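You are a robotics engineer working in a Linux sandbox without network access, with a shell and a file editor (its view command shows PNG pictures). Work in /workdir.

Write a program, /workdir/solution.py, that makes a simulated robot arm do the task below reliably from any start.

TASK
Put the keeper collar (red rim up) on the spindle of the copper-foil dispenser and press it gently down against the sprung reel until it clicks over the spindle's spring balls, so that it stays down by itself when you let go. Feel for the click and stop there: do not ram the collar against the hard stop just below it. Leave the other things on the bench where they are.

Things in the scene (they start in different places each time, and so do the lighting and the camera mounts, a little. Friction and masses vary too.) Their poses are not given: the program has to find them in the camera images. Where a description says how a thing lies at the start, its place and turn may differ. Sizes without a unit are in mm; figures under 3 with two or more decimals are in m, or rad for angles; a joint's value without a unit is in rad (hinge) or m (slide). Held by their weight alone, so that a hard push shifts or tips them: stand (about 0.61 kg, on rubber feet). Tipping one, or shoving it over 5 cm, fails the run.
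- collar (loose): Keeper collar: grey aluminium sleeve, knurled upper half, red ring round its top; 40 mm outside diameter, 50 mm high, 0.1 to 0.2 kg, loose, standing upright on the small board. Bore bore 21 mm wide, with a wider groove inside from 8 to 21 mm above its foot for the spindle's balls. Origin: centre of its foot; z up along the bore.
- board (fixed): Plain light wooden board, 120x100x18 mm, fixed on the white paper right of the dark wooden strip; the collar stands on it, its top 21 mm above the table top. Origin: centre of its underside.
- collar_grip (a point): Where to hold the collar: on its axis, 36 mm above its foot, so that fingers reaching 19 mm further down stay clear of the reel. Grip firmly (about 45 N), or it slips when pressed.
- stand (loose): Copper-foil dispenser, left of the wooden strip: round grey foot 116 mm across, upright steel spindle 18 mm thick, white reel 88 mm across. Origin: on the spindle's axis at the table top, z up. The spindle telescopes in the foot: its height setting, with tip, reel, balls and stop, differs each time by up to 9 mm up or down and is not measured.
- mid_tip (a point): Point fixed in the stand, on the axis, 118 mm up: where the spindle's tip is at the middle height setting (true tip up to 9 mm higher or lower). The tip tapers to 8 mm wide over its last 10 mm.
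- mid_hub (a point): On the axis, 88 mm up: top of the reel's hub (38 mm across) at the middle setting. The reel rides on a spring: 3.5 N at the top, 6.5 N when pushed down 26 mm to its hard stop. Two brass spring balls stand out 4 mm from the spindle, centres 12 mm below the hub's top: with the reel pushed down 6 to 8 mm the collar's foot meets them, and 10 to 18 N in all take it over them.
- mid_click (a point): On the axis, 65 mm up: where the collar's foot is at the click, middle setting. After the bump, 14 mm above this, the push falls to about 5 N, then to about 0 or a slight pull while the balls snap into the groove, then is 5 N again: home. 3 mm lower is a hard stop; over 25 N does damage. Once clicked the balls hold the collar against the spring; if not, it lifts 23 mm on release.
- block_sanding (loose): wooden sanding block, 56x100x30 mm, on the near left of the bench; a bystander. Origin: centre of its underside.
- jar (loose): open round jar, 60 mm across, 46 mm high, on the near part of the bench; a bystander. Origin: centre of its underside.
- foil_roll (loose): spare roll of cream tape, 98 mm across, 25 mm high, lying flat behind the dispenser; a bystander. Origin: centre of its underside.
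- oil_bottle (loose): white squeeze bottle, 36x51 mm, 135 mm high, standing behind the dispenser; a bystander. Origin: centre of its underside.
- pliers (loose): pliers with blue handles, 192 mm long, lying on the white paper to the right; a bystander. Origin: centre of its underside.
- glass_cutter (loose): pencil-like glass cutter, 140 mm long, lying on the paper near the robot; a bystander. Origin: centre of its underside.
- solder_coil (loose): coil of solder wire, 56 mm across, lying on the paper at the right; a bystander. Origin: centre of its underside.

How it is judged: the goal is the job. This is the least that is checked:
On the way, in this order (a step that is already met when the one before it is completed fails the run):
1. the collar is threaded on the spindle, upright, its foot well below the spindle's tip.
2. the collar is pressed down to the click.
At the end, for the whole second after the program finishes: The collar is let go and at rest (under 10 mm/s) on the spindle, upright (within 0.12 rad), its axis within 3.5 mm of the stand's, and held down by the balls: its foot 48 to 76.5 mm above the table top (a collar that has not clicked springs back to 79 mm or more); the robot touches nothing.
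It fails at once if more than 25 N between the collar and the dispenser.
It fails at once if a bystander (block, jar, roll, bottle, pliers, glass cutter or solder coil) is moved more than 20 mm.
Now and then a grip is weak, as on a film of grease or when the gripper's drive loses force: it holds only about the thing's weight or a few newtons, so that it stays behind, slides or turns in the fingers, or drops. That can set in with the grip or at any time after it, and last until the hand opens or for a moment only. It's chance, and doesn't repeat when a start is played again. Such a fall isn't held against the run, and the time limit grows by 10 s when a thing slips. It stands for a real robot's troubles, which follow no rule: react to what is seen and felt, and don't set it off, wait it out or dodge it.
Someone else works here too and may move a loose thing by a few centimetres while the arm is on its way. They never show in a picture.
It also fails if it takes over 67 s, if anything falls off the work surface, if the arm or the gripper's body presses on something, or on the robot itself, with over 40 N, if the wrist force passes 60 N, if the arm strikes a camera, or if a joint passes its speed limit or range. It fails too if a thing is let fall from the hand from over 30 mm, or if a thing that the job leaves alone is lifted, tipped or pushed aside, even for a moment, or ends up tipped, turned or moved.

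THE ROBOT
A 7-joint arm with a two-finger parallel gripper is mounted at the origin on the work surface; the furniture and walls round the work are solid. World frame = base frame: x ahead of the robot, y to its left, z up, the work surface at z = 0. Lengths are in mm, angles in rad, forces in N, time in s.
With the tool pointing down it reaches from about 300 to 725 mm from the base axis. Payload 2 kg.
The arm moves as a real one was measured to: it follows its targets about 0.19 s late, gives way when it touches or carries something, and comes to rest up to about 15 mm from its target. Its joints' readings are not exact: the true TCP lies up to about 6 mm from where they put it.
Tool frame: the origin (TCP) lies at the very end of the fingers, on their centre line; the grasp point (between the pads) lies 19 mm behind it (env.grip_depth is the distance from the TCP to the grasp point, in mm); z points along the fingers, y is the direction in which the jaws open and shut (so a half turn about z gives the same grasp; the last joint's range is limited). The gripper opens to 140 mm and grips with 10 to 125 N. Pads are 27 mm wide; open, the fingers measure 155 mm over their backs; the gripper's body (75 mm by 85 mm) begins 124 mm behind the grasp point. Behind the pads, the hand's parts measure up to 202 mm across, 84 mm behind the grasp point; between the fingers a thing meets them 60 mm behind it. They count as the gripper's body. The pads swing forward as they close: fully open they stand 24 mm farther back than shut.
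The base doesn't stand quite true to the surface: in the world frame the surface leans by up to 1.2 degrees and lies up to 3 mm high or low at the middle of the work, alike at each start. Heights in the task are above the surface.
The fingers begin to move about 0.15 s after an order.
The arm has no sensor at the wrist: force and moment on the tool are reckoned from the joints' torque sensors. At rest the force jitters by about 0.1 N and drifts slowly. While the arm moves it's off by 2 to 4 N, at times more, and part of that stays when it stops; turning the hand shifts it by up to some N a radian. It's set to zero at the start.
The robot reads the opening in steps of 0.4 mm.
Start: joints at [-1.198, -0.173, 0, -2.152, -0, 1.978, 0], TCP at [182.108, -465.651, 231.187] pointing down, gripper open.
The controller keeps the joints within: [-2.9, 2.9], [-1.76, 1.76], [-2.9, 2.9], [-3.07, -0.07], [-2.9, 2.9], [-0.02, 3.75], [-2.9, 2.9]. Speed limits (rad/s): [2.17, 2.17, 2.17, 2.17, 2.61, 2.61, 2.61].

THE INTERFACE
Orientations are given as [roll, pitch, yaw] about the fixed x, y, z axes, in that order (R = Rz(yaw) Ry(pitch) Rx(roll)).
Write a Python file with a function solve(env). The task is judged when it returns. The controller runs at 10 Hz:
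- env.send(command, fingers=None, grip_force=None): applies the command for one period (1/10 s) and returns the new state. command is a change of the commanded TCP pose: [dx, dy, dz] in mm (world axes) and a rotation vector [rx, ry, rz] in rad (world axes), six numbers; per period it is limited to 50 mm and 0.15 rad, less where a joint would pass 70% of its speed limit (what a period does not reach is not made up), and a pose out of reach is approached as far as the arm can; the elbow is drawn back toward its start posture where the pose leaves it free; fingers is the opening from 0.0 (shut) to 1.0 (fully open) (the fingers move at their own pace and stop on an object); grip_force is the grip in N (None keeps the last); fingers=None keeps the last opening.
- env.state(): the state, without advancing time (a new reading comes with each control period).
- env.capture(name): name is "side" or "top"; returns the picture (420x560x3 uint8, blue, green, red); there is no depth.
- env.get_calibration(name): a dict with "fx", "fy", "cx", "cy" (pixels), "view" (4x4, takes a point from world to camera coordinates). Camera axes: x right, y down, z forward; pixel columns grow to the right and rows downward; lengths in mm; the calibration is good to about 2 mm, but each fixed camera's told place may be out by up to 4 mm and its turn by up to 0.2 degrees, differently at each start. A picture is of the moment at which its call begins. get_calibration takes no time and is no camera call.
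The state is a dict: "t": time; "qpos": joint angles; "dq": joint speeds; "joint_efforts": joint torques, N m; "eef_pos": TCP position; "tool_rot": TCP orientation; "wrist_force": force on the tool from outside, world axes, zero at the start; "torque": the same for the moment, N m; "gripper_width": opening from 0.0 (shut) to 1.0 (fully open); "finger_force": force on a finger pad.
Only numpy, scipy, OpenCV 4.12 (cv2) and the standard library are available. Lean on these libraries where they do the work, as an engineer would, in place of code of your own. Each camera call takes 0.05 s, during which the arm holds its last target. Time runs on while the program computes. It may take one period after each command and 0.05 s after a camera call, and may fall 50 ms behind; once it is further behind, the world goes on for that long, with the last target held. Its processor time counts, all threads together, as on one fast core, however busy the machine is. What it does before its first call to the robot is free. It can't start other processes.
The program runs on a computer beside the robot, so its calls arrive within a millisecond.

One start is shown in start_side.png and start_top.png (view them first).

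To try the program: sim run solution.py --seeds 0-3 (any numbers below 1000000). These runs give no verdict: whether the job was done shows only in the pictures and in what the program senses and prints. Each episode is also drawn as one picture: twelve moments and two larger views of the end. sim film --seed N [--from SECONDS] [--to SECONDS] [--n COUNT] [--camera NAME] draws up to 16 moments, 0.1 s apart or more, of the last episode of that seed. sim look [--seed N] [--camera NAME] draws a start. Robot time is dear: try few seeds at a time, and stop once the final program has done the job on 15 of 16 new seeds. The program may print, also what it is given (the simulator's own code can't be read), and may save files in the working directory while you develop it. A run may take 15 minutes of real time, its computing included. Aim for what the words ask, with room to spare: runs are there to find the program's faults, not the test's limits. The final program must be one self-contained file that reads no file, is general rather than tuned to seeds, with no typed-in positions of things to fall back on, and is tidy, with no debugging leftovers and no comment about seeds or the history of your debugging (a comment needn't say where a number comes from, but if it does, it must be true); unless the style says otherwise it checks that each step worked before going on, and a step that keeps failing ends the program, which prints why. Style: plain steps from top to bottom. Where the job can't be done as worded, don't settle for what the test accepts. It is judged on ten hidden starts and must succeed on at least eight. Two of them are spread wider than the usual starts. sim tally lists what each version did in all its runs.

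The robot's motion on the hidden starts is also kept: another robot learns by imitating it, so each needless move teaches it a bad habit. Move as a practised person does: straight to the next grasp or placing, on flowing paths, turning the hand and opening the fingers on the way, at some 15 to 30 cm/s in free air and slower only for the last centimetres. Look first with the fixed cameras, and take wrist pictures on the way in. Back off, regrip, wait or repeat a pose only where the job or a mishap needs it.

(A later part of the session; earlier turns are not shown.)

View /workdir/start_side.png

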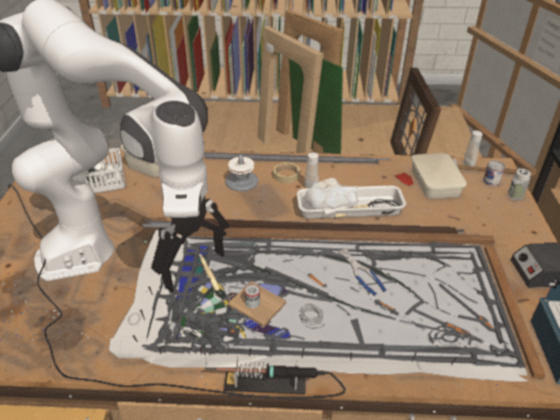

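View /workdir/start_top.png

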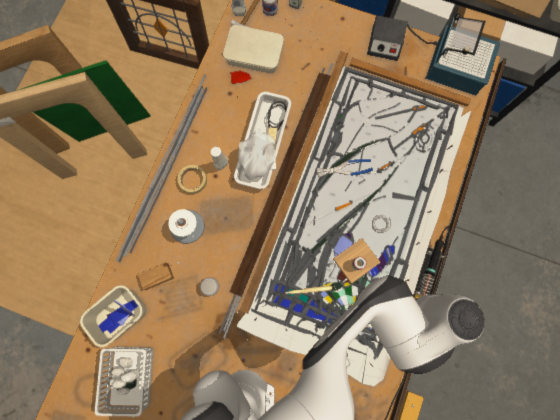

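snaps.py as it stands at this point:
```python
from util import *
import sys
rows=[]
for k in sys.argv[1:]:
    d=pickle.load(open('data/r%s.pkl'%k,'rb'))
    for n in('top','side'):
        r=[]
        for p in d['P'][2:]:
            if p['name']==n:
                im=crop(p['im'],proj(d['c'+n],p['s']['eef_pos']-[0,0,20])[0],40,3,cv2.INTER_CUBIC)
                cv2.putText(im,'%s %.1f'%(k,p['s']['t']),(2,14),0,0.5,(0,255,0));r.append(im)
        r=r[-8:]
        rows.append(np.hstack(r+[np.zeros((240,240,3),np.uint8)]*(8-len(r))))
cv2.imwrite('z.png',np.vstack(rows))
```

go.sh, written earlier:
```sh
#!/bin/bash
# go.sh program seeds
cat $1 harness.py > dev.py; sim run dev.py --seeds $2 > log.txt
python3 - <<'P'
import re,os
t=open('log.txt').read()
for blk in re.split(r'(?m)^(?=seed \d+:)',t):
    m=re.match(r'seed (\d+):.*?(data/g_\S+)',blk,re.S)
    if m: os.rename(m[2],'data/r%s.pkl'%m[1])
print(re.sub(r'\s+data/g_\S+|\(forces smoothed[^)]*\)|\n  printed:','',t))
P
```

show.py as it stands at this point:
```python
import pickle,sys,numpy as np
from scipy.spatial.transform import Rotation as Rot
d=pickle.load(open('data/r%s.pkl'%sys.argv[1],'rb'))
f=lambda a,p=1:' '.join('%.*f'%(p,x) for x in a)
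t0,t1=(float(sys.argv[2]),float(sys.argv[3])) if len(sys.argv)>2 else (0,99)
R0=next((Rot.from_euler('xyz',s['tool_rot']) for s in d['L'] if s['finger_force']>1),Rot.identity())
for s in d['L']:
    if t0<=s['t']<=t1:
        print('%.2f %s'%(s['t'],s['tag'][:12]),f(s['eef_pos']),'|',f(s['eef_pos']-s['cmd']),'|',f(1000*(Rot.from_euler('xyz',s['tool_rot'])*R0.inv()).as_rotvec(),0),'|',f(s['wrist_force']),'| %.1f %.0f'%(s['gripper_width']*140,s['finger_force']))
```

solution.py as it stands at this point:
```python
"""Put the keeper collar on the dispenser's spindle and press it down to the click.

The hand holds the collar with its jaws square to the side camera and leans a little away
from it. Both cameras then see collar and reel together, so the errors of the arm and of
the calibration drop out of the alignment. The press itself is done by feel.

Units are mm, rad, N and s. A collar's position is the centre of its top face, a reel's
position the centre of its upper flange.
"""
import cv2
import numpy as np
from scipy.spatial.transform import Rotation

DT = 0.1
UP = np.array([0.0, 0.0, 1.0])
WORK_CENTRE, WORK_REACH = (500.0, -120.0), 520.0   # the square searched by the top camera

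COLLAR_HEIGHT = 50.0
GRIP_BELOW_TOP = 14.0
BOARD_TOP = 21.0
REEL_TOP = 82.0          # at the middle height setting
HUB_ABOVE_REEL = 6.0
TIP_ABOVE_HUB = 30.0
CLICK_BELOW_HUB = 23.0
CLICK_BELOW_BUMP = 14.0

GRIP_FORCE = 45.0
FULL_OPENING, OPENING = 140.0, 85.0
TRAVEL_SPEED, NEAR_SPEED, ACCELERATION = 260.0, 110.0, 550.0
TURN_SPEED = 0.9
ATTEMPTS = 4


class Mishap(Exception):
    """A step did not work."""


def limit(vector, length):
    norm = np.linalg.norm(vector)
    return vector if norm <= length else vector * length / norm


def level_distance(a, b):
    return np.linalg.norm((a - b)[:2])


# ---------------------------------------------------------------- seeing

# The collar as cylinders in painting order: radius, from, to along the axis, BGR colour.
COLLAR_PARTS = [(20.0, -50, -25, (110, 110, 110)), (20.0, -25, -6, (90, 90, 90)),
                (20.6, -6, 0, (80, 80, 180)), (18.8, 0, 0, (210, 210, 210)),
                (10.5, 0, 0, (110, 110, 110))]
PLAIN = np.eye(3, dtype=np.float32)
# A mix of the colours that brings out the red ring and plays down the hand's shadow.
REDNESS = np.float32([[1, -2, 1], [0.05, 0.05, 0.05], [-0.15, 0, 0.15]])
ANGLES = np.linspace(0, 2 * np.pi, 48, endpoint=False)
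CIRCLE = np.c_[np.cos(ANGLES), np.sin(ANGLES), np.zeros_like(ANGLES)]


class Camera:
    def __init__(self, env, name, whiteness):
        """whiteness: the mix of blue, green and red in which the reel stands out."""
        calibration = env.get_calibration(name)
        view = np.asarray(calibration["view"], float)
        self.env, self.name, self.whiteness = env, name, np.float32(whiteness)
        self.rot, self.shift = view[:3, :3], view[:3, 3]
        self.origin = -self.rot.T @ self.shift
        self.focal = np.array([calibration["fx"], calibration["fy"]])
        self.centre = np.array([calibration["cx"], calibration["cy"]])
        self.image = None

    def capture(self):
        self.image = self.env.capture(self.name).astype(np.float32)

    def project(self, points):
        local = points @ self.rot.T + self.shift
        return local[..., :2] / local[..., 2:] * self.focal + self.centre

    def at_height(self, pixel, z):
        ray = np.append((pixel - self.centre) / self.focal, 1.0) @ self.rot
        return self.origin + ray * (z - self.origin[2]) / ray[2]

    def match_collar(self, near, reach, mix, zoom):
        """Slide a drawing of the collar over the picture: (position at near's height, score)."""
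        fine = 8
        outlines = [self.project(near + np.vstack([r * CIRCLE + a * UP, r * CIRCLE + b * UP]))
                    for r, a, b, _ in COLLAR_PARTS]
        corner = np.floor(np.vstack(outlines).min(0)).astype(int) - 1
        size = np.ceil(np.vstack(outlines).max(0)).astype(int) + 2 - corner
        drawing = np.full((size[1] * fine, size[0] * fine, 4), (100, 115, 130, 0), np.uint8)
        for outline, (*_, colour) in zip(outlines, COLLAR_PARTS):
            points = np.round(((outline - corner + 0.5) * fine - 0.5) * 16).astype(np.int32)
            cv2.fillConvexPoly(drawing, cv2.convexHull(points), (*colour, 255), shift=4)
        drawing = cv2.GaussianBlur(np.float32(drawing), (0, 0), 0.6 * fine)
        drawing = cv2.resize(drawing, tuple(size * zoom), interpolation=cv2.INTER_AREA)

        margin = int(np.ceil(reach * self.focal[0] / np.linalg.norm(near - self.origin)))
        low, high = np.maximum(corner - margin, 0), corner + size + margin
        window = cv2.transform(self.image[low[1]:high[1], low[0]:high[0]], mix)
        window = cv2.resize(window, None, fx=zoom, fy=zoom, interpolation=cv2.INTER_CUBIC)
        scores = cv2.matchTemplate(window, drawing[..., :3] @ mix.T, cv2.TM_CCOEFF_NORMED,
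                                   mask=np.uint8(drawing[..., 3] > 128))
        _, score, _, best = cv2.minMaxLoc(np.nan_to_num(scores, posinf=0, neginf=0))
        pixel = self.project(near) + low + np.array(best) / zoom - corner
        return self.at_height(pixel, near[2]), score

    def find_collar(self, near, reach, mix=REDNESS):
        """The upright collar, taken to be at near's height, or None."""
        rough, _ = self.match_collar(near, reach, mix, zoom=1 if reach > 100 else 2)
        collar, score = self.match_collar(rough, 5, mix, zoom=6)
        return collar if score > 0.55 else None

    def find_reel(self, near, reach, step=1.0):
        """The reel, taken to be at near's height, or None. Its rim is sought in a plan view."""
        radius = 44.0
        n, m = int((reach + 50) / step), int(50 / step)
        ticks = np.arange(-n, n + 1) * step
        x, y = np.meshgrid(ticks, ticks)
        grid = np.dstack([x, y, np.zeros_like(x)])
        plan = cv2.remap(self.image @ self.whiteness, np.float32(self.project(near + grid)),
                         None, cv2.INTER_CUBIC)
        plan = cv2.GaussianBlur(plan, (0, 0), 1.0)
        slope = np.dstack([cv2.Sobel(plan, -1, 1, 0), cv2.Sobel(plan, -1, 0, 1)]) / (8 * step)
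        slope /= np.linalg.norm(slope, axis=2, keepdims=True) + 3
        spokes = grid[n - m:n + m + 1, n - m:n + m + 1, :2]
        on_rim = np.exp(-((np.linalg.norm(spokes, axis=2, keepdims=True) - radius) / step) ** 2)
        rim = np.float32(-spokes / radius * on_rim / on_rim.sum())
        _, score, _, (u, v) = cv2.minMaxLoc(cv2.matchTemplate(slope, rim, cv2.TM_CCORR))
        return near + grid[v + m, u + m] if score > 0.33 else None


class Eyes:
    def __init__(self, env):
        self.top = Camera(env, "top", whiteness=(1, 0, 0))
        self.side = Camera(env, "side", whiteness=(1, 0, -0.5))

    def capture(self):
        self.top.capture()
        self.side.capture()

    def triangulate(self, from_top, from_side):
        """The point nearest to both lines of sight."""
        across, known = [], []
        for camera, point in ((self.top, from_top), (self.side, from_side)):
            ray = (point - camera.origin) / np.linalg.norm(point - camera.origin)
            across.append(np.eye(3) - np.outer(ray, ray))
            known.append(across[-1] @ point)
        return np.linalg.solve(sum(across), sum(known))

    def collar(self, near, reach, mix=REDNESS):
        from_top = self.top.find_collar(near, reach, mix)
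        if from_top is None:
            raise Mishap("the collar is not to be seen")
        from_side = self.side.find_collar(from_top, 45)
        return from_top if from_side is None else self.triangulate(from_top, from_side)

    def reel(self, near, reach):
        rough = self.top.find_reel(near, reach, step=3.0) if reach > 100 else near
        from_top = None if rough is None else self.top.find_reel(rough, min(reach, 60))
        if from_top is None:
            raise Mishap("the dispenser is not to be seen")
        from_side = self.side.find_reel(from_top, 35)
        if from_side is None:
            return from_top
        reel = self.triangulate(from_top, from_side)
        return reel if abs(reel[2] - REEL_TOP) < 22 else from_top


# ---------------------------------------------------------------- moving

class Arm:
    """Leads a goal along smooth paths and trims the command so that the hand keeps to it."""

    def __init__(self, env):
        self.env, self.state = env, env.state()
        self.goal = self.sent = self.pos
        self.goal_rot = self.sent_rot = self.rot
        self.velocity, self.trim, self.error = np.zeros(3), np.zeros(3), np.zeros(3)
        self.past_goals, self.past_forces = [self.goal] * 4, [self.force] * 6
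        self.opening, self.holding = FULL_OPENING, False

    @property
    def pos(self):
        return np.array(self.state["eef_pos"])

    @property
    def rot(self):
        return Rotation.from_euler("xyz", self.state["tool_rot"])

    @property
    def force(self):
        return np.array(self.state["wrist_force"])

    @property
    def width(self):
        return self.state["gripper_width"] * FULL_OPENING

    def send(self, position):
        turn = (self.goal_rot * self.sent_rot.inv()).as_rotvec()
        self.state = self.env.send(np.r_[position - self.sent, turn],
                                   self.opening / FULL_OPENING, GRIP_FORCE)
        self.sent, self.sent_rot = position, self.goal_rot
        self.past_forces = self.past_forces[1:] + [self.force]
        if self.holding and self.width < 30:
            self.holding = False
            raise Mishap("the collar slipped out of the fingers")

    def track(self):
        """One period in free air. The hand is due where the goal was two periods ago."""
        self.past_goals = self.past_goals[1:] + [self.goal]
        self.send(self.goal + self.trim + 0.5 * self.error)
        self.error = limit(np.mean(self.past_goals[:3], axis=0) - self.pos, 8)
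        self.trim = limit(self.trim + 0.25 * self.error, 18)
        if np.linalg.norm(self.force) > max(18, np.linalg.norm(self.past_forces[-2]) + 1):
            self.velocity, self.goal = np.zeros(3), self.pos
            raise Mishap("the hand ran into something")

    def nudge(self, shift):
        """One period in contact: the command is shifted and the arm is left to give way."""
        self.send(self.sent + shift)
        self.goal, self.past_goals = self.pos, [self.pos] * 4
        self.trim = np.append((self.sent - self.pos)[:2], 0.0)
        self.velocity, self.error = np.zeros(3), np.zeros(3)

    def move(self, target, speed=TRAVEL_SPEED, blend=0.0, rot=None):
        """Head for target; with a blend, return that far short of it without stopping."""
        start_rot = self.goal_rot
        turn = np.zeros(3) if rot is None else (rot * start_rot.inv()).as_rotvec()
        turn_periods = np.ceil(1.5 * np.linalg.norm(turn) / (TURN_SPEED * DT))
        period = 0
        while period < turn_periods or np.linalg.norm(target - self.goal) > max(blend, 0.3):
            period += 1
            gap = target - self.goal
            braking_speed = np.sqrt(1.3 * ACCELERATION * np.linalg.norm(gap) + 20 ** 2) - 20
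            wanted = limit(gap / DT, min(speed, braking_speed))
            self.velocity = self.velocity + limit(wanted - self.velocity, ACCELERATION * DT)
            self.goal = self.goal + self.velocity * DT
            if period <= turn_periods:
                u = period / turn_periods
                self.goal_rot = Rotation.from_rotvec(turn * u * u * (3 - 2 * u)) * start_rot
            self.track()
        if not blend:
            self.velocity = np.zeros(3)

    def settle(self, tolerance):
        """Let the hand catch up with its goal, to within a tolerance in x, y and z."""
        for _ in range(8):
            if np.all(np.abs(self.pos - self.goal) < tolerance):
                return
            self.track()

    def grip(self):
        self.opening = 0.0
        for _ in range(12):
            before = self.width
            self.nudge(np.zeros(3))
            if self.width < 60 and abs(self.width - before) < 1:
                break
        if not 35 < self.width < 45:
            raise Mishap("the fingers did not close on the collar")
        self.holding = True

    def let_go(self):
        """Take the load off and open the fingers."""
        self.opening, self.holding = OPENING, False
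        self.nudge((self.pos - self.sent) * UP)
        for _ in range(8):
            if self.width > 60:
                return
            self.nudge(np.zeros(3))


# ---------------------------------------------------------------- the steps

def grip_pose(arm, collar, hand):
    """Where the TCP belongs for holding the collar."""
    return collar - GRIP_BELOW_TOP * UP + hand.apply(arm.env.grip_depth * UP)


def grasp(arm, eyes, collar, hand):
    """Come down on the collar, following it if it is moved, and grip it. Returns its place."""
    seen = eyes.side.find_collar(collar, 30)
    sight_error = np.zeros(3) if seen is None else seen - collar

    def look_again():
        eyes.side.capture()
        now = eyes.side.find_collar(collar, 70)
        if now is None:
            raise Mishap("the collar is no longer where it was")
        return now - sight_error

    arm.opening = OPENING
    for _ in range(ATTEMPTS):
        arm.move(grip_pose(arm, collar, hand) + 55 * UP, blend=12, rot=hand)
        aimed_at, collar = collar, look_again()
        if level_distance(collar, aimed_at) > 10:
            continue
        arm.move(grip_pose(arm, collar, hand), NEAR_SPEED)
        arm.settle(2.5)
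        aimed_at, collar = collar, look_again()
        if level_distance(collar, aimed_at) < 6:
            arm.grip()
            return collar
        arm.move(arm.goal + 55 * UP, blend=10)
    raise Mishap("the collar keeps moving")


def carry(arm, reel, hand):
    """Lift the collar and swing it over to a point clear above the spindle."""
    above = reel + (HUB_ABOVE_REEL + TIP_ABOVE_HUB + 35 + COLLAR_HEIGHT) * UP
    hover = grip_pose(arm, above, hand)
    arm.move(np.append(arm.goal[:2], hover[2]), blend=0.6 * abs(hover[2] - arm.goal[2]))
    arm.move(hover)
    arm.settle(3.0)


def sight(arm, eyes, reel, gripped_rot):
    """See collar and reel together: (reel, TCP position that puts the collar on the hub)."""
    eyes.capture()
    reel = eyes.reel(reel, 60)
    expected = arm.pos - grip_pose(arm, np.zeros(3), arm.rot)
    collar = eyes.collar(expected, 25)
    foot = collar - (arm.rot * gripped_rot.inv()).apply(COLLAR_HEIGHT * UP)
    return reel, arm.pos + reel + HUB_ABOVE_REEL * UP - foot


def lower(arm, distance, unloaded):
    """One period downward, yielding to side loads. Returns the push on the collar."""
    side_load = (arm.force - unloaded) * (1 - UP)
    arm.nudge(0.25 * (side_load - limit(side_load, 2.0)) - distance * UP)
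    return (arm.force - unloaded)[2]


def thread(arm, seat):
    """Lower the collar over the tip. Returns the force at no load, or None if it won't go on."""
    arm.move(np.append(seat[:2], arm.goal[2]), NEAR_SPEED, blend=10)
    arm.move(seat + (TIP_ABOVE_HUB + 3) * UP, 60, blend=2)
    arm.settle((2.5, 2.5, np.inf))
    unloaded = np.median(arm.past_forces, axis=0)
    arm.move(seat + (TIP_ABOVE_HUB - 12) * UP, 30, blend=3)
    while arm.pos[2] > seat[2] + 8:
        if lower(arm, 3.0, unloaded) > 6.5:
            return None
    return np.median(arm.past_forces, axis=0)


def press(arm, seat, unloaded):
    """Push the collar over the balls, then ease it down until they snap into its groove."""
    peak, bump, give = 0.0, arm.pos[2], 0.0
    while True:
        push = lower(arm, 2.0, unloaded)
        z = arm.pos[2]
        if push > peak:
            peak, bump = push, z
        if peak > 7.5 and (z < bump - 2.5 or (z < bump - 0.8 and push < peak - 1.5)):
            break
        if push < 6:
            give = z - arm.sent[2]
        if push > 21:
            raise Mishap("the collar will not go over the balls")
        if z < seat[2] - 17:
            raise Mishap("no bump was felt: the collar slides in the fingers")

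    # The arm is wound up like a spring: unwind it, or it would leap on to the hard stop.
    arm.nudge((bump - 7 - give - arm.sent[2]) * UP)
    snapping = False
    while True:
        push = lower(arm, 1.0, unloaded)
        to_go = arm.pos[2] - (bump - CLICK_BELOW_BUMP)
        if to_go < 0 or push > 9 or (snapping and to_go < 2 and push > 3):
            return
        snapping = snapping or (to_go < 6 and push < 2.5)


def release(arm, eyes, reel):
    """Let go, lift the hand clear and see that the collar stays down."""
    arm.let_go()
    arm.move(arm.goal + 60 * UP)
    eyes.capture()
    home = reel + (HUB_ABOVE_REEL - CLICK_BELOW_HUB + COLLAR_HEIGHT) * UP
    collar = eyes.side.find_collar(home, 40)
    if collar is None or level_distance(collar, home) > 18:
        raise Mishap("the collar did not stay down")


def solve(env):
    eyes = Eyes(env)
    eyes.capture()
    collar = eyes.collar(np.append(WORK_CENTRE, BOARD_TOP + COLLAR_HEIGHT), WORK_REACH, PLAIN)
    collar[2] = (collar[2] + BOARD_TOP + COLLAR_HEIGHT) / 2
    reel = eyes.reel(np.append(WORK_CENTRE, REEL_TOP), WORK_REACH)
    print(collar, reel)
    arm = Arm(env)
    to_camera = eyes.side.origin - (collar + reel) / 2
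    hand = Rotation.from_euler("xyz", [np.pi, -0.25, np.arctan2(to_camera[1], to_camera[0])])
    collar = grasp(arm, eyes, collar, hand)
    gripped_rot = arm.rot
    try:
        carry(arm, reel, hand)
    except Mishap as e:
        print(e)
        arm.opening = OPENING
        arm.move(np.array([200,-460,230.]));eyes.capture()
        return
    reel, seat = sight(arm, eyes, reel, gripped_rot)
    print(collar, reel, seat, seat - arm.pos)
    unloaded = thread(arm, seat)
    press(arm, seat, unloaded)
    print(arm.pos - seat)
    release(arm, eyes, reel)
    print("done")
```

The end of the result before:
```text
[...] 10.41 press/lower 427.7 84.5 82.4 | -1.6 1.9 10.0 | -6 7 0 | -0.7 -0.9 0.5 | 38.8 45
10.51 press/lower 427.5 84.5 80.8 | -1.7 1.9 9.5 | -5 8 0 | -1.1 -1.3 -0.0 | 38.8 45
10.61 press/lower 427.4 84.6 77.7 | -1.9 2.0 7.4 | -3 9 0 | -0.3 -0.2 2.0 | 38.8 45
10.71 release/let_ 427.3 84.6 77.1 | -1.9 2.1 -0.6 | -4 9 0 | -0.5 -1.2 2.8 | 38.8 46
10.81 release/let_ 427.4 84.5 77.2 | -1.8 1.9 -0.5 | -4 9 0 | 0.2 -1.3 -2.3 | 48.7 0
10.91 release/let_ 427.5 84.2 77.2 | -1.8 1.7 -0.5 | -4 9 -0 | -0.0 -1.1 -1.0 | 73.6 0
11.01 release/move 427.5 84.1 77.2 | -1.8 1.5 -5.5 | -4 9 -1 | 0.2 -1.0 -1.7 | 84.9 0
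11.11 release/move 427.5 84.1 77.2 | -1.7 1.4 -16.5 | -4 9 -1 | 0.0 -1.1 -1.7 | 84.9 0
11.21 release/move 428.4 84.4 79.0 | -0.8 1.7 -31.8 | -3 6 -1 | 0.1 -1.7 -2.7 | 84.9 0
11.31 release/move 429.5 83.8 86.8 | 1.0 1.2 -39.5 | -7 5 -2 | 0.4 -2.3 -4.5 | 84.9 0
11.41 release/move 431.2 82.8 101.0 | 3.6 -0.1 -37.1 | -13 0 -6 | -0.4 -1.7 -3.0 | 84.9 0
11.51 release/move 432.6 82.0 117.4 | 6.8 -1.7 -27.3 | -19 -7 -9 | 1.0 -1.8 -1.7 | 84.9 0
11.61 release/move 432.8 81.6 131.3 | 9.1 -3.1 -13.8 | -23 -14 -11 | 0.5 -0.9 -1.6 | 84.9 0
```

```bash
cd /workdir; for s in 2 4 5; do python3 show.py $s | grep -E 'press|let_'; echo; done; python3 snaps.py 2 3 4
```

View /workdir/z.png

```text
9.62 press/lower 663.1 69.8 111.1 | -2.8 -2.2 3.7 | -29 4 -16 | -1.9 -1.0 -0.0 | 39.2 45
9.72 press/lower 663.1 69.7 108.3 | -2.8 -2.2 2.9 | -29 4 -16 | -0.5 -0.9 0.2 | 39.2 45
9.82 press/lower 663.1 69.7 106.0 | -2.9 -2.3 2.5 | -29 4 -16 | -1.9 -0.7 -1.0 | 39.2 45
9.92 press/lower 663.1 69.7 104.0 | -2.9 -2.3 2.6 | -29 4 -16 | -1.7 -1.6 -0.0 | 39.2 45
10.02 press/lower 663.0 69.6 103.8 | -2.9 -2.3 4.4 | -30 4 -16 | -2.0 -1.6 1.1 | 39.2 45
10.12 press/lower 663.0 69.6 103.8 | -2.9 -2.3 6.4 | -30 4 -16 | -1.7 -1.6 0.9 | 39.2 45
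10.22 press/lower 663.0 69.7 103.5 | -2.9 -2.3 8.1 | -30 4 -16 | -1.7 -1.6 1.4 | 39.2 45
10.32 press/lower 663.0 69.7 102.5 | -2.9 -2.3 9.1 | -30 3 -16 | -1.2 -1.6 1.1 | 39.2 45
10.42 press/lower 663.0 69.6 101.2 | -2.9 -2.3 9.8 | -30 3 -16 | -1.5 -1.6 2.1 | 39.2 45
10.52 press/lower 663.0 69.7 99.7 | -2.9 -2.3 10.3 | -30 2 -15 | -2.1 -1.4 2.2 | 39.2 45
10.62 press/lower 663.0 69.6 98.2 | -2.9 -2.3 10.8 | -30 1 -15 | -1.7 -1.6 2.4 | 39.2 45
10.72 press/lower 663.0 69.6 96.5 | -2.9 -2.3 11.1 | -30 1 -15 | -0.1 -0.2 3.0 | 39.2 45
10.82 press/lower 663.0 69.6 95.3 | -2.9 -2.3 11.9 | -30 1 -15 | -0.9 -1.3 5.3 | 39.2 45
10.92 press/lower 663.0 69.6 95.3 | -3.0 -2.3 13.8 | -30 1 -15 | -1.2 -1.7 5.8 | 39.2 45
11.02 press/lower 663.0 69.7 95.1 | -3.0 -2.3 15.7 | -31 1 -15 | -1.4 -2.0 6.8 | 39.2 45
11.12 press/lower 663.0 69.7 95.0 | -3.0 -2.3 17.5 | -31 0 -15 | -1.4 -1.6 8.0 | 39.2 46
11.22 press/lower 663.0 69.7 94.8 | -3.0 -2.3 19.4 | -32 0 -15 | -1.7 -1.3 9.2 | 39.2 46
11.32 press/lower 663.0 69.7 94.7 | -3.0 -2.2 21.3 | -32 -0 -15 | -1.9 -1.5 10.9 | 39.2 46
11.42 press/lower 663.0 69.7 94.5 | -3.0 -2.2 23.1 | -33 -0 -15 | -2.2 -1.4 12.0 | 39.2 46
11.52 press/lower 663.0 69.7 94.4 | -3.0 -2.2 25.0 | -33 -0 -15 | -2.3 -1.6 12.7 | 39.2 46
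11.62 press/lower 663.0 69.7 94.3 | -3.0 -2.2 26.9 | -34 -1 -15 | -2.8 -1.1 13.7 | 39.2 46
11.72 press/lower 663.0 69.8 94.1 | -2.9 -2.2 28.7 | -34 -1 -14 | -2.4 -1.6 14.5 | 39.2 46
11.82 press/lower 663.2 70.0 93.7 | -2.8 -2.0 30.3 | -34 -2 -14 | -2.1 -1.3 15.9 | 39.2 46
11.92 press/lower 663.1 70.1 92.8 | -2.8 -1.8 31.4 | -34 -2 -14 | -1.9 -1.6 14.3 | 39.2 46
12.02 press/nudge 662.8 70.5 89.0 | -3.2 -1.5 13.3 | -31 -2 -14 | -1.0 -1.3 7.6 | 39.2 45
12.12 press/lower 662.7 70.5 84.8 | -3.3 -1.5 10.2 | -30 -1 -14 | -1.2 -0.5 3.6 | 39.2 45
12.22 press/lower 662.7 70.5 83.9 | -3.3 -1.5 10.3 | -29 -1 -15 | -1.1 -0.5 4.0 | 39.2 45
12.32 press/lower 662.6 70.5 83.9 | -3.3 -1.5 11.3 | -29 -1 -16 | -1.3 -0.6 4.0 | 39.2 45
12.42 press/lower 662.6 70.5 83.7 | -3.3 -1.5 12.1 | -28 -0 -16 | -1.1 -0.9 3.9 | 39.2 45
12.52 press/lower 662.6 70.5 82.9 | -3.3 -1.5 12.3 | -28 -0 -16 | -0.6 -1.1 2.9 | 39.2 45
12.62 press/lower 662.6 70.5 80.5 | -3.3 -1.5 10.9 | -28 0 -16 | -1.7 -1.5 0.9 | 39.2 45
12.72 press/lower 662.2 70.2 77.7 | -3.8 -1.8 9.1 | -28 3 -16 | -2.8 -1.7 10.1 | 39.2 46
12.82 release/let_ 662.3 70.1 77.8 | -3.7 -1.8 0.1 | -29 2 -15 | -2.6 -1.2 6.3 | 39.2 45
12.92 release/let_ 662.5 69.9 78.0 | -3.5 -2.0 0.3 | -29 2 -15 | -1.6 -2.3 0.8 | 49.0 0
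13.02 release/let_ 662.6 69.1 78.0 | -3.4 -2.8 0.3 | -30 2 -15 | -1.1 -1.5 0.4 | 73.9 0

9.71 press/lower 549.1 163.0 104.8 | 0.8 -2.6 4.0 | -11 -9 0 | 2.5 3.4 -1.5 | 38.8 45
9.81 press/lower 549.1 163.0 102.2 | 0.8 -2.5 3.3 | -11 -9 0 | 3.3 3.0 -1.3 | 38.8 45
9.91 press/lower 549.1 163.0 101.3 | 0.7 -2.5 4.5 | -11 -9 0 | 1.9 3.5 2.5 | 38.8 46
10.01 press/lower 549.1 163.0 101.3 | 0.8 -2.5 6.5 | -12 -9 -0 | 2.0 3.6 2.2 | 38.8 46
10.11 press/lower 549.1 163.0 101.0 | 0.7 -2.5 8.2 | -12 -10 -1 | 1.9 3.7 2.1 | 38.8 46
10.21 press/lower 549.1 163.0 100.2 | 0.7 -2.5 9.4 | -12 -11 -1 | 1.7 4.6 3.1 | 38.8 46
10.31 press/lower 549.0 163.0 98.9 | 0.7 -2.5 10.1 | -12 -12 -1 | 0.9 3.8 3.4 | 38.8 46
10.41 press/lower 549.0 163.0 97.4 | 0.7 -2.5 10.6 | -12 -12 -1 | -0.3 3.2 3.6 | 38.8 46
10.51 press/lower 549.0 163.0 95.7 | 0.7 -2.5 10.8 | -12 -12 -1 | 0.2 4.0 4.5 | 38.8 46
10.61 press/lower 549.2 163.0 94.2 | 0.8 -2.5 11.4 | -12 -13 -1 | 0.2 5.2 6.0 | 38.8 46
10.71 press/lower 549.7 163.0 93.9 | 1.4 -2.5 13.1 | -12 -15 -1 | 0.4 4.7 5.0 | 38.8 46
10.81 press/lower 550.1 163.0 93.4 | 1.8 -2.5 14.5 | -12 -16 -1 | 0.0 4.3 6.3 | 38.8 46
10.91 press/lower 550.2 163.1 93.1 | 1.8 -2.5 16.3 | -12 -17 -2 | -0.3 4.9 7.6 | 38.8 46
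11.01 press/lower 550.2 163.1 93.0 | 1.9 -2.4 18.2 | -12 -17 -2 | -0.3 5.0 8.5 | 38.8 46
11.11 press/lower 550.2 163.1 92.8 | 1.9 -2.4 20.0 | -13 -17 -2 | -0.3 4.8 9.5 | 38.8 46
11.21 press/lower 550.2 163.2 92.7 | 1.9 -2.4 21.8 | -13 -18 -2 | -0.6 5.0 11.5 | 38.8 46
11.31 press/lower 550.2 163.2 92.6 | 1.9 -2.4 23.8 | -14 -18 -2 | -0.9 5.1 12.3 | 38.8 46
11.41 press/lower 550.2 163.2 92.5 | 2.0 -2.4 25.7 | -14 -18 -2 | -1.4 5.4 13.7 | 38.8 46
11.51 press/lower 550.2 163.2 92.4 | 2.3 -2.5 27.6 | -14 -19 -2 | -1.3 5.3 15.0 | 38.8 46
11.61 press/lower 550.3 163.3 92.3 | 2.6 -2.5 29.4 | -15 -19 -2 | -1.2 5.3 15.3 | 38.8 47
11.71 press/lower 550.3 163.4 91.5 | 2.8 -2.4 30.7 | -14 -20 -2 | 0.5 5.0 13.6 | 38.8 46
11.81 press/lower 550.1 163.8 88.2 | 2.6 -2.1 29.4 | -12 -21 -1 | 1.7 4.6 8.9 | 38.8 46
11.91 press/nudge 550.0 163.9 80.8 | 2.4 -2.0 8.7 | -11 -21 -0 | 2.3 4.1 5.4 | 38.8 46
12.01 press/lower 550.3 163.7 75.5 | 2.7 -2.1 4.3 | -10 -19 -1 | 0.8 4.7 14.2 | 38.8 47
12.11 release/let_ 550.5 163.9 76.1 | 2.9 -1.9 0.6 | -9 -20 -2 | 1.1 4.0 4.1 | 38.8 46
12.21 release/let_ 550.5 163.7 76.1 | 3.0 -2.2 0.6 | -10 -20 -3 | 1.5 4.2 -0.4 | 48.7 0
12.31 release/let_ 550.6 162.9 76.0 | 3.1 -3.0 0.5 | -11 -20 -4 | 2.5 4.0 0.1 | 73.6 0

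9.31 press/lower 579.8 28.5 106.2 | -1.6 -4.8 4.8 | -13 -2 5 | 3.7 -0.2 0.2 | 39.2 45
9.41 press/lower 579.8 28.5 103.6 | -1.7 -4.8 4.2 | -13 -2 5 | 3.3 -0.1 1.6 | 39.2 45
9.51 press/lower 579.7 28.5 103.4 | -1.7 -4.8 6.0 | -14 -2 5 | 2.7 -0.4 2.8 | 39.2 45
9.61 press/lower 579.8 28.6 103.3 | -1.7 -4.8 7.9 | -14 -2 5 | 2.6 -0.1 3.2 | 39.2 45
9.71 press/lower 579.7 28.6 102.8 | -1.7 -4.8 9.4 | -14 -3 4 | 3.1 0.2 3.1 | 39.2 45
9.81 press/lower 579.7 28.6 101.8 | -1.7 -4.8 10.4 | -14 -3 4 | 3.1 1.1 3.0 | 39.2 45
9.91 press/lower 579.7 28.5 100.4 | -1.7 -4.8 11.0 | -14 -4 5 | 2.9 0.2 2.8 | 39.2 45
10.01 press/lower 579.7 28.5 98.8 | -1.7 -4.8 11.4 | -14 -5 5 | 3.7 -0.3 2.0 | 39.2 45
10.11 press/lower 579.7 28.5 97.0 | -1.7 -4.8 11.6 | -14 -5 5 | 4.1 0.3 1.7 | 39.2 45
10.21 press/lower 579.7 28.5 95.6 | -1.7 -4.9 12.2 | -14 -5 5 | 3.4 0.2 4.4 | 39.2 45
10.31 press/lower 579.7 28.4 95.5 | -1.7 -4.9 14.1 | -15 -5 5 | 3.5 0.1 4.5 | 39.2 45
10.41 press/lower 579.7 28.4 95.3 | -1.7 -5.0 15.9 | -16 -5 5 | 3.1 0.3 5.7 | 39.2 45
10.51 press/lower 579.8 28.3 95.1 | -1.7 -5.1 17.7 | -16 -6 5 | 2.9 1.3 6.6 | 39.2 46
10.61 press/lower 579.8 28.3 95.0 | -1.6 -5.1 19.6 | -17 -6 5 | 2.5 1.0 7.4 | 39.2 46
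10.71 press/lower 579.8 28.3 94.8 | -1.6 -5.1 21.4 | -17 -6 5 | 2.5 1.0 9.1 | 39.2 46
10.81 press/lower 579.8 28.3 94.7 | -1.6 -5.1 23.3 | -18 -7 6 | 2.2 1.1 10.7 | 39.2 46
10.91 press/lower 579.8 28.2 94.6 | -1.6 -5.1 25.2 | -18 -7 6 | 1.6 0.8 11.8 | 39.2 46
11.01 press/lower 579.9 28.2 94.5 | -1.5 -5.2 27.1 | -19 -7 6 | 1.8 1.0 12.8 | 39.2 46
11.11 press/lower 580.0 28.2 94.3 | -1.3 -5.3 28.9 | -19 -8 6 | 1.9 1.2 13.6 | 39.2 46
11.21 press/lower 580.1 28.2 93.8 | -1.1 -5.3 30.4 | -19 -9 7 | 2.4 0.4 13.0 | 39.2 46
11.31 press/lower 580.0 28.2 91.7 | -1.2 -5.4 30.3 | -18 -10 7 | 3.1 0.8 8.7 | 39.2 46
11.41 press/nudge 579.9 28.1 85.7 | -1.4 -5.4 12.5 | -17 -10 6 | 3.1 1.2 5.2 | 39.2 45
11.51 press/lower 579.8 27.9 79.7 | -1.4 -5.6 7.5 | -15 -8 6 | 2.9 0.1 3.3 | 39.2 45
11.61 release/let_ 579.8 28.0 78.3 | -1.4 -5.5 -1.4 | -15 -7 5 | 3.1 0.8 4.9 | 39.2 45
11.71 release/let_ 580.0 28.0 78.8 | -1.2 -5.5 -0.9 | -14 -8 4 | 3.7 0.7 0.2 | 49.0 0
11.81 release/let_ 579.9 28.3 78.7 | -1.3 -5.2 -1.0 | -13 -8 3 | 2.3 -0.0 -0.7 | 73.9 0
```

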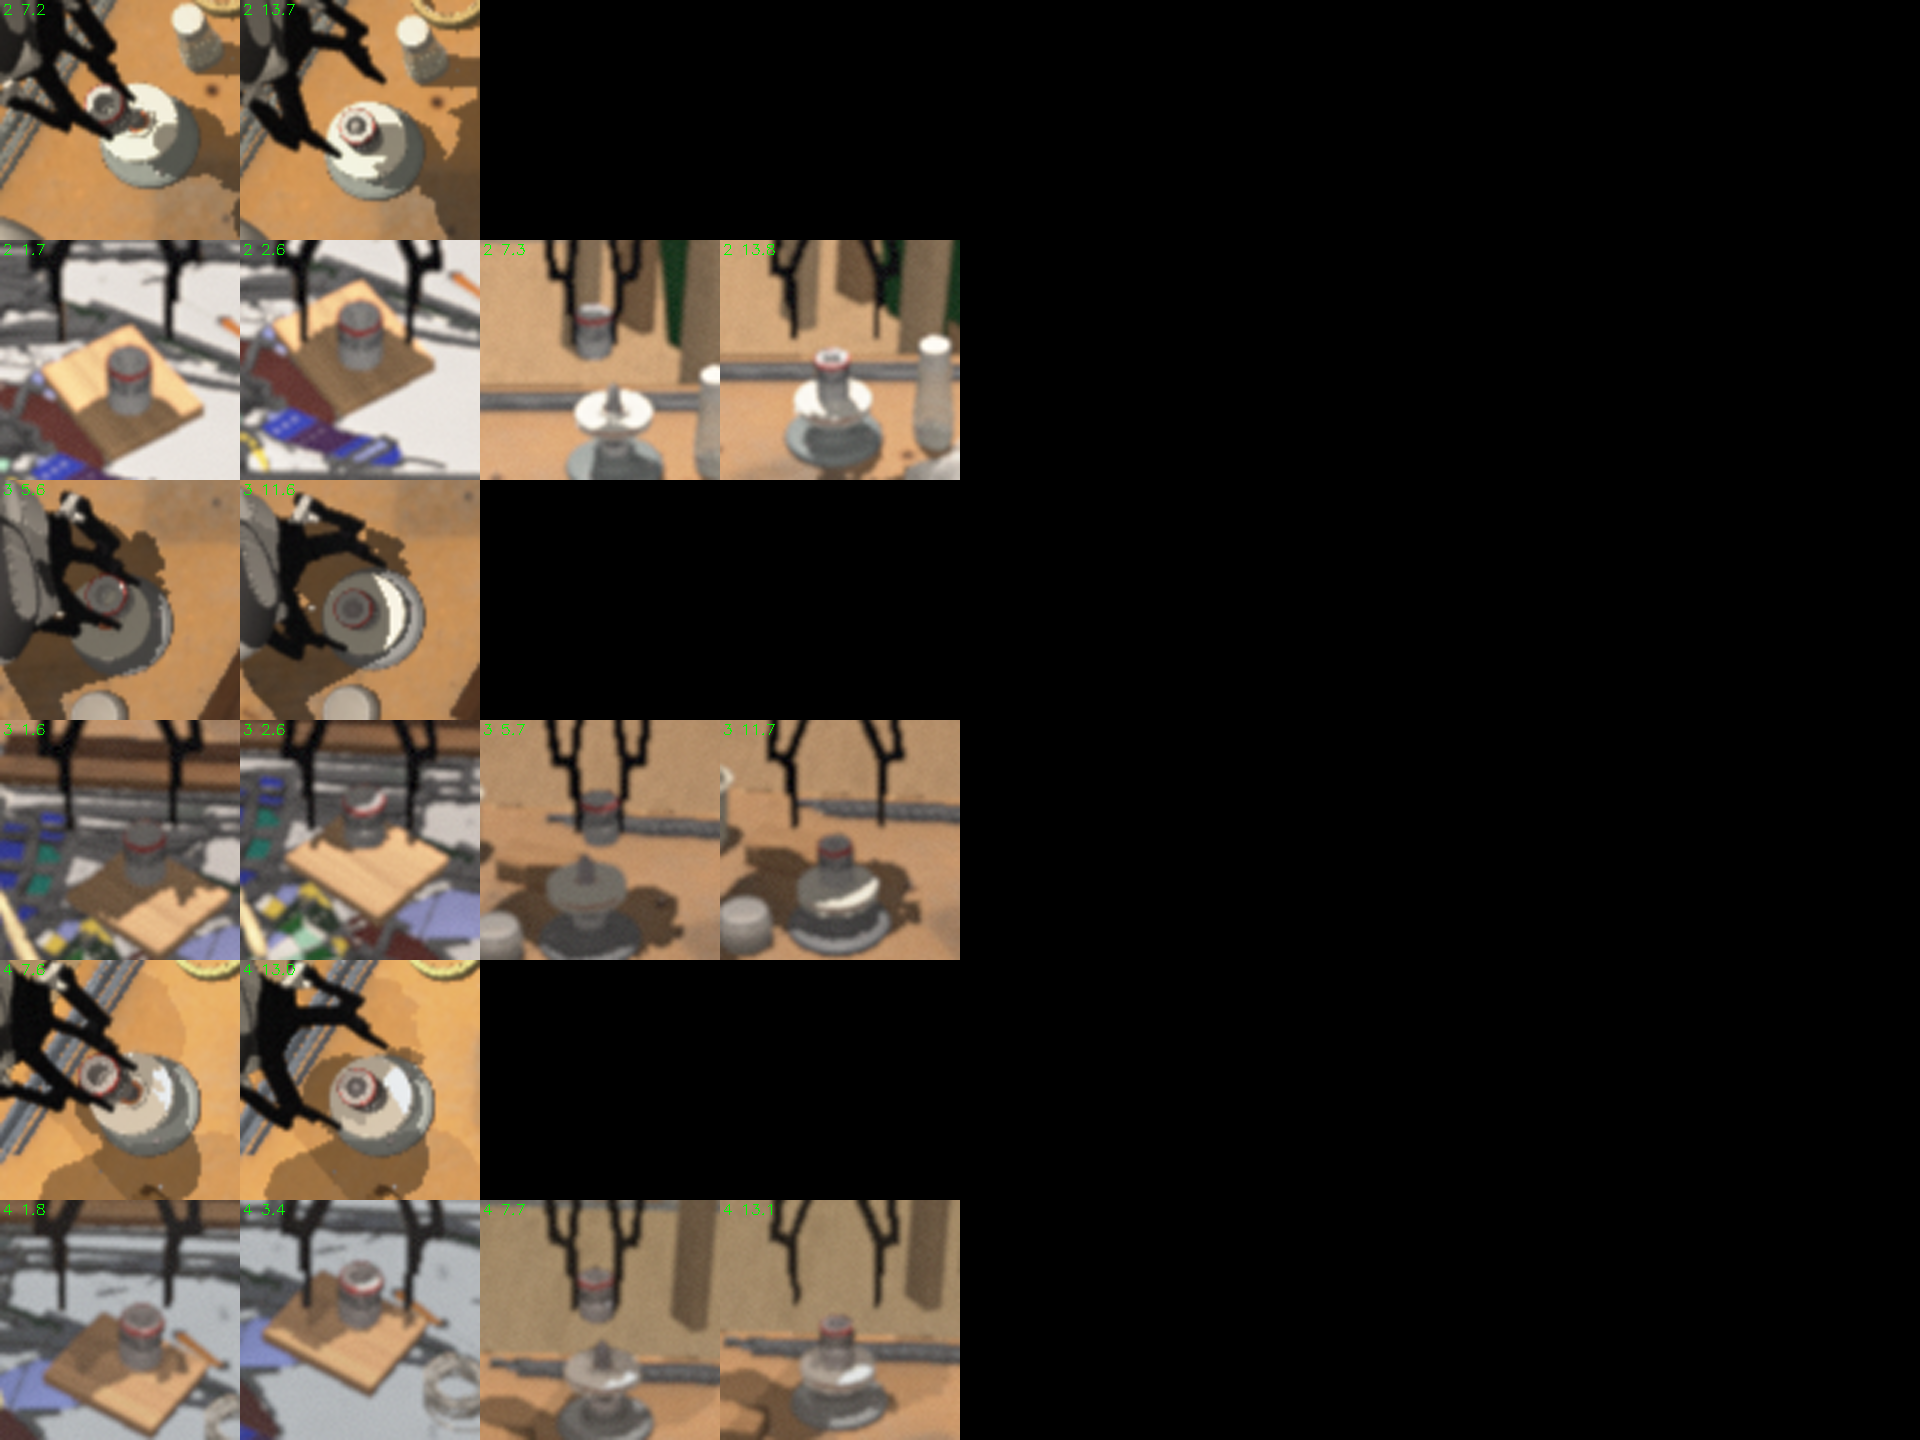

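```bash
cd /workdir; python3 - <<'E'
s=open('solution.py').read()
def rep(a,b):
    global s
    assert s.count(a)==1,a
    s=s.replace(a,b)
rep("self.velocity, self.trim, self.error = np.zeros(3), np.zeros(3), np.zeros(3)","self.velocity, self.trim, self.sank = np.zeros(3), np.zeros(3), 0.0")
rep("""        self.send(self.goal + self.trim + 0.5 * self.error)
        self.error = limit(np.mean(self.past_goals[:3], axis=0) - self.pos, 8)
        self.trim = limit(self.trim + 0.25 * self.error, 18)
""","""        self.send(self.goal + self.trim)
        error = np.mean(self.past_goals[:3], axis=0) - self.pos
        self.trim = limit(self.trim + 0.25 * np.clip(error, -6, 6), 18)
""")
rep("self.velocity, self.error = np.zeros(3), np.zeros(3)","self.velocity = np.zeros(3)")
rep("""        self.state = self.env.send(np.r_""","""        height = self.pos[2]
        self.state = self.env.send(np.r_""")
rep("        self.past_forces = self.past_forces[1:]","        self.sank = height - self.pos[2]\n        self.past_forces = self.past_forces[1:]")
a=s.index("def press(");b=s.index("def release(")
s=s[:a]+'''def press(arm, seat, unloaded):
    """Push the collar over the balls, then ease it down until they snap into its groove."""
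    peak, bump, give = 0.0, arm.pos[2], 0.0
    while True:
        push = lower(arm, 2.2 if peak < 9 else 1.5, unloaded)
        z = arm.pos[2]
        if peak > 7.5 and push < peak - 0.3 and arm.sank > 0.55 and z < seat[2] - 4:
            break
        if push > peak:
            peak, bump = push, z
        if push < 6:
            give = z - arm.sent[2]
        if push > 21:
            raise Mishap("the collar will not go over the balls")
        if z < seat[2] - 17:
            raise Mishap("no bump was felt: the collar slides in the fingers")

    # The arm is wound up like a spring. Unwind it to the reel's load, and brake it whenever
    # it runs ahead, or it would leap on to the hard stop.
    command, brake = bump - 7 - give, min(5 * (arm.sank - 0.8), 10)
    while True:
        push = lower(arm, arm.sent[2] - command - brake, unloaded)
        to_go = arm.pos[2] - (bump - CLICK_BELOW_BUMP)
        snapped = push < 2 or arm.sank > 2
        if to_go < (2.0 if snapped else 0.8) or (to_go < 4 and push > 9):
            return
        if push > 9 and arm.sank < 0.4:
            return press(arm, seat, unloaded)   # that was a catch; the bump is still ahead
        command, brake = command - 0.7, np.clip(3 * (arm.sank - 0.6), 0, 6)


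'''+s[b:]
a=s.index("def solve(")
s=s[:a]+'''def solve(env):
    eyes = Eyes(env)
    eyes.capture()
    collar = eyes.collar(np.append(WORK_CENTRE, BOARD_TOP + COLLAR_HEIGHT), WORK_REACH, PLAIN)
    collar[2] = (collar[2] + BOARD_TOP + COLLAR_HEIGHT) / 2
    reel = eyes.reel(np.append(WORK_CENTRE, REEL_TOP), WORK_REACH)
    arm = Arm(env)
    to_camera = eyes.side.origin - (collar + reel) / 2
    hand = Rotation.from_euler("xyz", [np.pi, -0.25, np.arctan2(to_camera[1], to_camera[0])])
    try:
        collar = grasp(arm, eyes, collar, hand)
        gripped_rot = arm.rot
        carry(arm, reel, hand)
        reel, seat = sight(arm, eyes, reel, gripped_rot)
        unloaded = thread(arm, seat)
        press(arm, seat, unloaded)
        print(collar, reel, arm.pos - seat)
        release(arm, eyes, reel)
        print("done")
    except Mishap as e:
        print(e)
        eyes.capture()
        arm.let_go()
        arm.move(np.append(arm.goal[:2], 200), blend=20)
        arm.move(np.array([200,-460,230.]));eyes.capture()
'''
open('solution.py','w').write(s)
E
cat > pr.py <<'E'
import pickle,sys,numpy as np
for k in sys.argv[1:]:
    L=pickle.load(open('data/r%s.pkl'%k,'rb'))['L']
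    I=[i for i,s in enumerate(L) if 'press' in s['tag']]
    if not I: continue
    j=max([n for n in range(len(I)) if n==0 or I[n]-I[n-1]>1]);I=I[j:]
    f0=np.median([s['wrist_force'][2] for s in L[I[0]-6:I[0]]])
    z=np.array([s['eef_pos'][2] for s in L[I[0]:I[-1]+4]]);F=np.array([s['wrist_force'][2] for s in L[I[0]:I[-1]+4]])-f0
    c=z[1:][np.argmax(-np.diff(z)<0.6)];p=np.argmax(F*(z>c-14))
    print(k,'peak %.1f deepest %.1f |'%(F[p],c-z.min()),' '.join('%.1f:%.0f'%(c-a,b) for a,b in zip(z[p:],F[p:])))
E
./go.sh solution.py 6-15 | grep -v drawn; python3 pr.py $(seq 6 15)
```

```text
seed 6: ran (12.51 s, 0.11 s of it while the program computed)
  peaks : {'wrist_N': 15.01, 'joint_speed': 0.62}
    [ 443.  -298.4   75.3] [562.4  23.4  79.7] [  1.7   1.8 -23.1]
    done
seed 7: ran (13.71 s, 0.11 s of it while the program computed)
  peaks : {'wrist_N': 15.29, 'joint_speed': 0.61}
    [ 460.2 -399.6   73.3] [505.7 166.2  73.9] [  0.4   0.3 -18.8]
    done
seed 8: ran (13.71 s, 0.11 s of it while the program computed)
  peaks : {'wrist_N': 14.38, 'joint_speed': 0.62}; upsets: ['stand was moved 16 mm at 5.7 s']
    [ 441.2 -393.2   70.9] [535.1 133.8  68.6] [  1.4  -0.1 -20.5]
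    done
seed 9: ran (14.71 s, 0.11 s of it while the program computed)
  peaks : {'wrist_N': 14.73, 'joint_speed': 0.61}; upsets: ['stand was moved 22 mm at 6.4 s']
    [ 582.7 -391.4   73.9] [491.6 142.8  73.2] [ -0.3  -0.6 -21.5]
    done
seed 10: ran (15.61 s, 0.11 s of it while the program computed)
  peaks : {'wrist_N': 14.07, 'joint_speed': 0.61}
    [ 501.7 -381.1   75. ] [639.  108.8  91.2] [  1.3   1.1 -26.4]
    done
seed 11: ran (14.4 s, 0.1 s of it while the program computed)
  peaks : {'wrist_N': 13.67, 'joint_speed': 0.61}
    [ 523.  -403.2   77. ] [462.5 157.7  93.3] [  1.6   1.9 -25.2]
    done
seed 12: ran (14.9 s, 0.1 s of it while the program computed)
  peaks : {'wrist_N': 14.38, 'joint_speed': 0.6}
    [ 400.2 -255.9   71.2] [612.8  53.7  75.2] [  3.6   1.8 -29.3]
    done
seed 13: ran (14.41 s, 0.11 s of it while the program computed)
  peaks : {'wrist_N': 14.02, 'joint_speed': 0.62}; upsets: ['stand was moved 32 mm at 4.9 s']
    [ 467.  -415.3   72.9] [537.8 -16.8  76.8] [  1.3   1.3 -24.7]
    done
seed 14: ran (15.02 s, 0.12 s of it while the program computed)
  peaks : {'wrist_N': 12.69, 'joint_speed': 0.6}
    [ 431.3 -439.4   70.7] [633.5  -0.9  82.9] [  3.9   2.7 -24.5]
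    done
seed 15: ran (14.39 s, 0.09 s of it while the program computed)
  peaks : {'wrist_N': 13.15, 'joint_speed': 0.58}
    [ 545.5 -449.    71.8] [551.1  32.6  79.2] [  0.7  -0.  -23.4]
    done
10 run

6 peak 15.2 deepest 23.5 | 9.2:15 9.6:14 11.5:10 17.2:7 21.5:2 23.0:-0 23.5:2 23.4:2
7 peak 15.9 deepest 24.7 | 8.9:16 9.6:14 12.2:8 16.0:7 16.6:5 16.6:6 16.8:7 17.5:7 18.3:6 19.5:5 22.0:2 24.7:4 24.1:1 24.1:1
8 peak 15.2 deepest 24.9 | 9.3:15 9.9:14 11.9:10 15.2:8 16.4:6 16.4:6 16.6:7 17.4:8 18.6:7 20.3:4 23.6:5 24.9:5 24.6:0 24.6:-0
9 peak 16.6 deepest 24.5 | 8.8:17 9.2:16 10.9:13 15.9:7 19.2:3 19.4:3 19.3:2 19.5:4 20.3:4 22.5:1 24.5:6 24.1:3 24.2:2
10 peak 17.2 deepest 25.5 | 9.8:17 10.4:16 13.3:8 17.0:8 17.5:7 17.5:8 17.6:8 18.0:8 18.5:9 19.4:8 21.1:6 24.7:7 25.5:7 25.0:2 25.0:2
11 peak 14.8 deepest 24.8 | 9.3:15 9.8:14 11.6:10 16.6:7 19.7:2 20.2:1 20.2:3 20.9:3 23.7:6 24.8:6 24.6:2 24.6:2
12 peak 15.4 deepest 29.5 | 13.4:15 14.3:14 17.4:8 21.1:7 21.5:5 21.6:5 21.8:7 22.4:6 23.3:5 25.1:3 28.8:4 29.5:5 29.2:0 29.2:0
13 peak 15.1 deepest 25.3 | 9.2:15 9.5:15 11.0:12 15.6:7 18.8:5 18.8:4 18.8:4 18.9:6 18.9:6 19.1:6 19.6:6 21.2:3 24.5:4 25.3:5 25.0:0 25.0:1
14 peak 13.2 deepest 25.5 | 9.8:13 10.2:13 11.6:10 15.7:6 18.8:4 19.0:5 19.0:5 19.0:5 19.3:6 20.1:4 22.2:2 25.5:5 25.0:3 24.8:2
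15 peak 14.2 deepest 24.7 | 9.3:14 9.8:14 11.6:11 16.5:7 19.4:3 19.6:4 19.6:4 19.8:4 20.9:3 23.8:5 24.7:6 24.5:2 24.6:2
```

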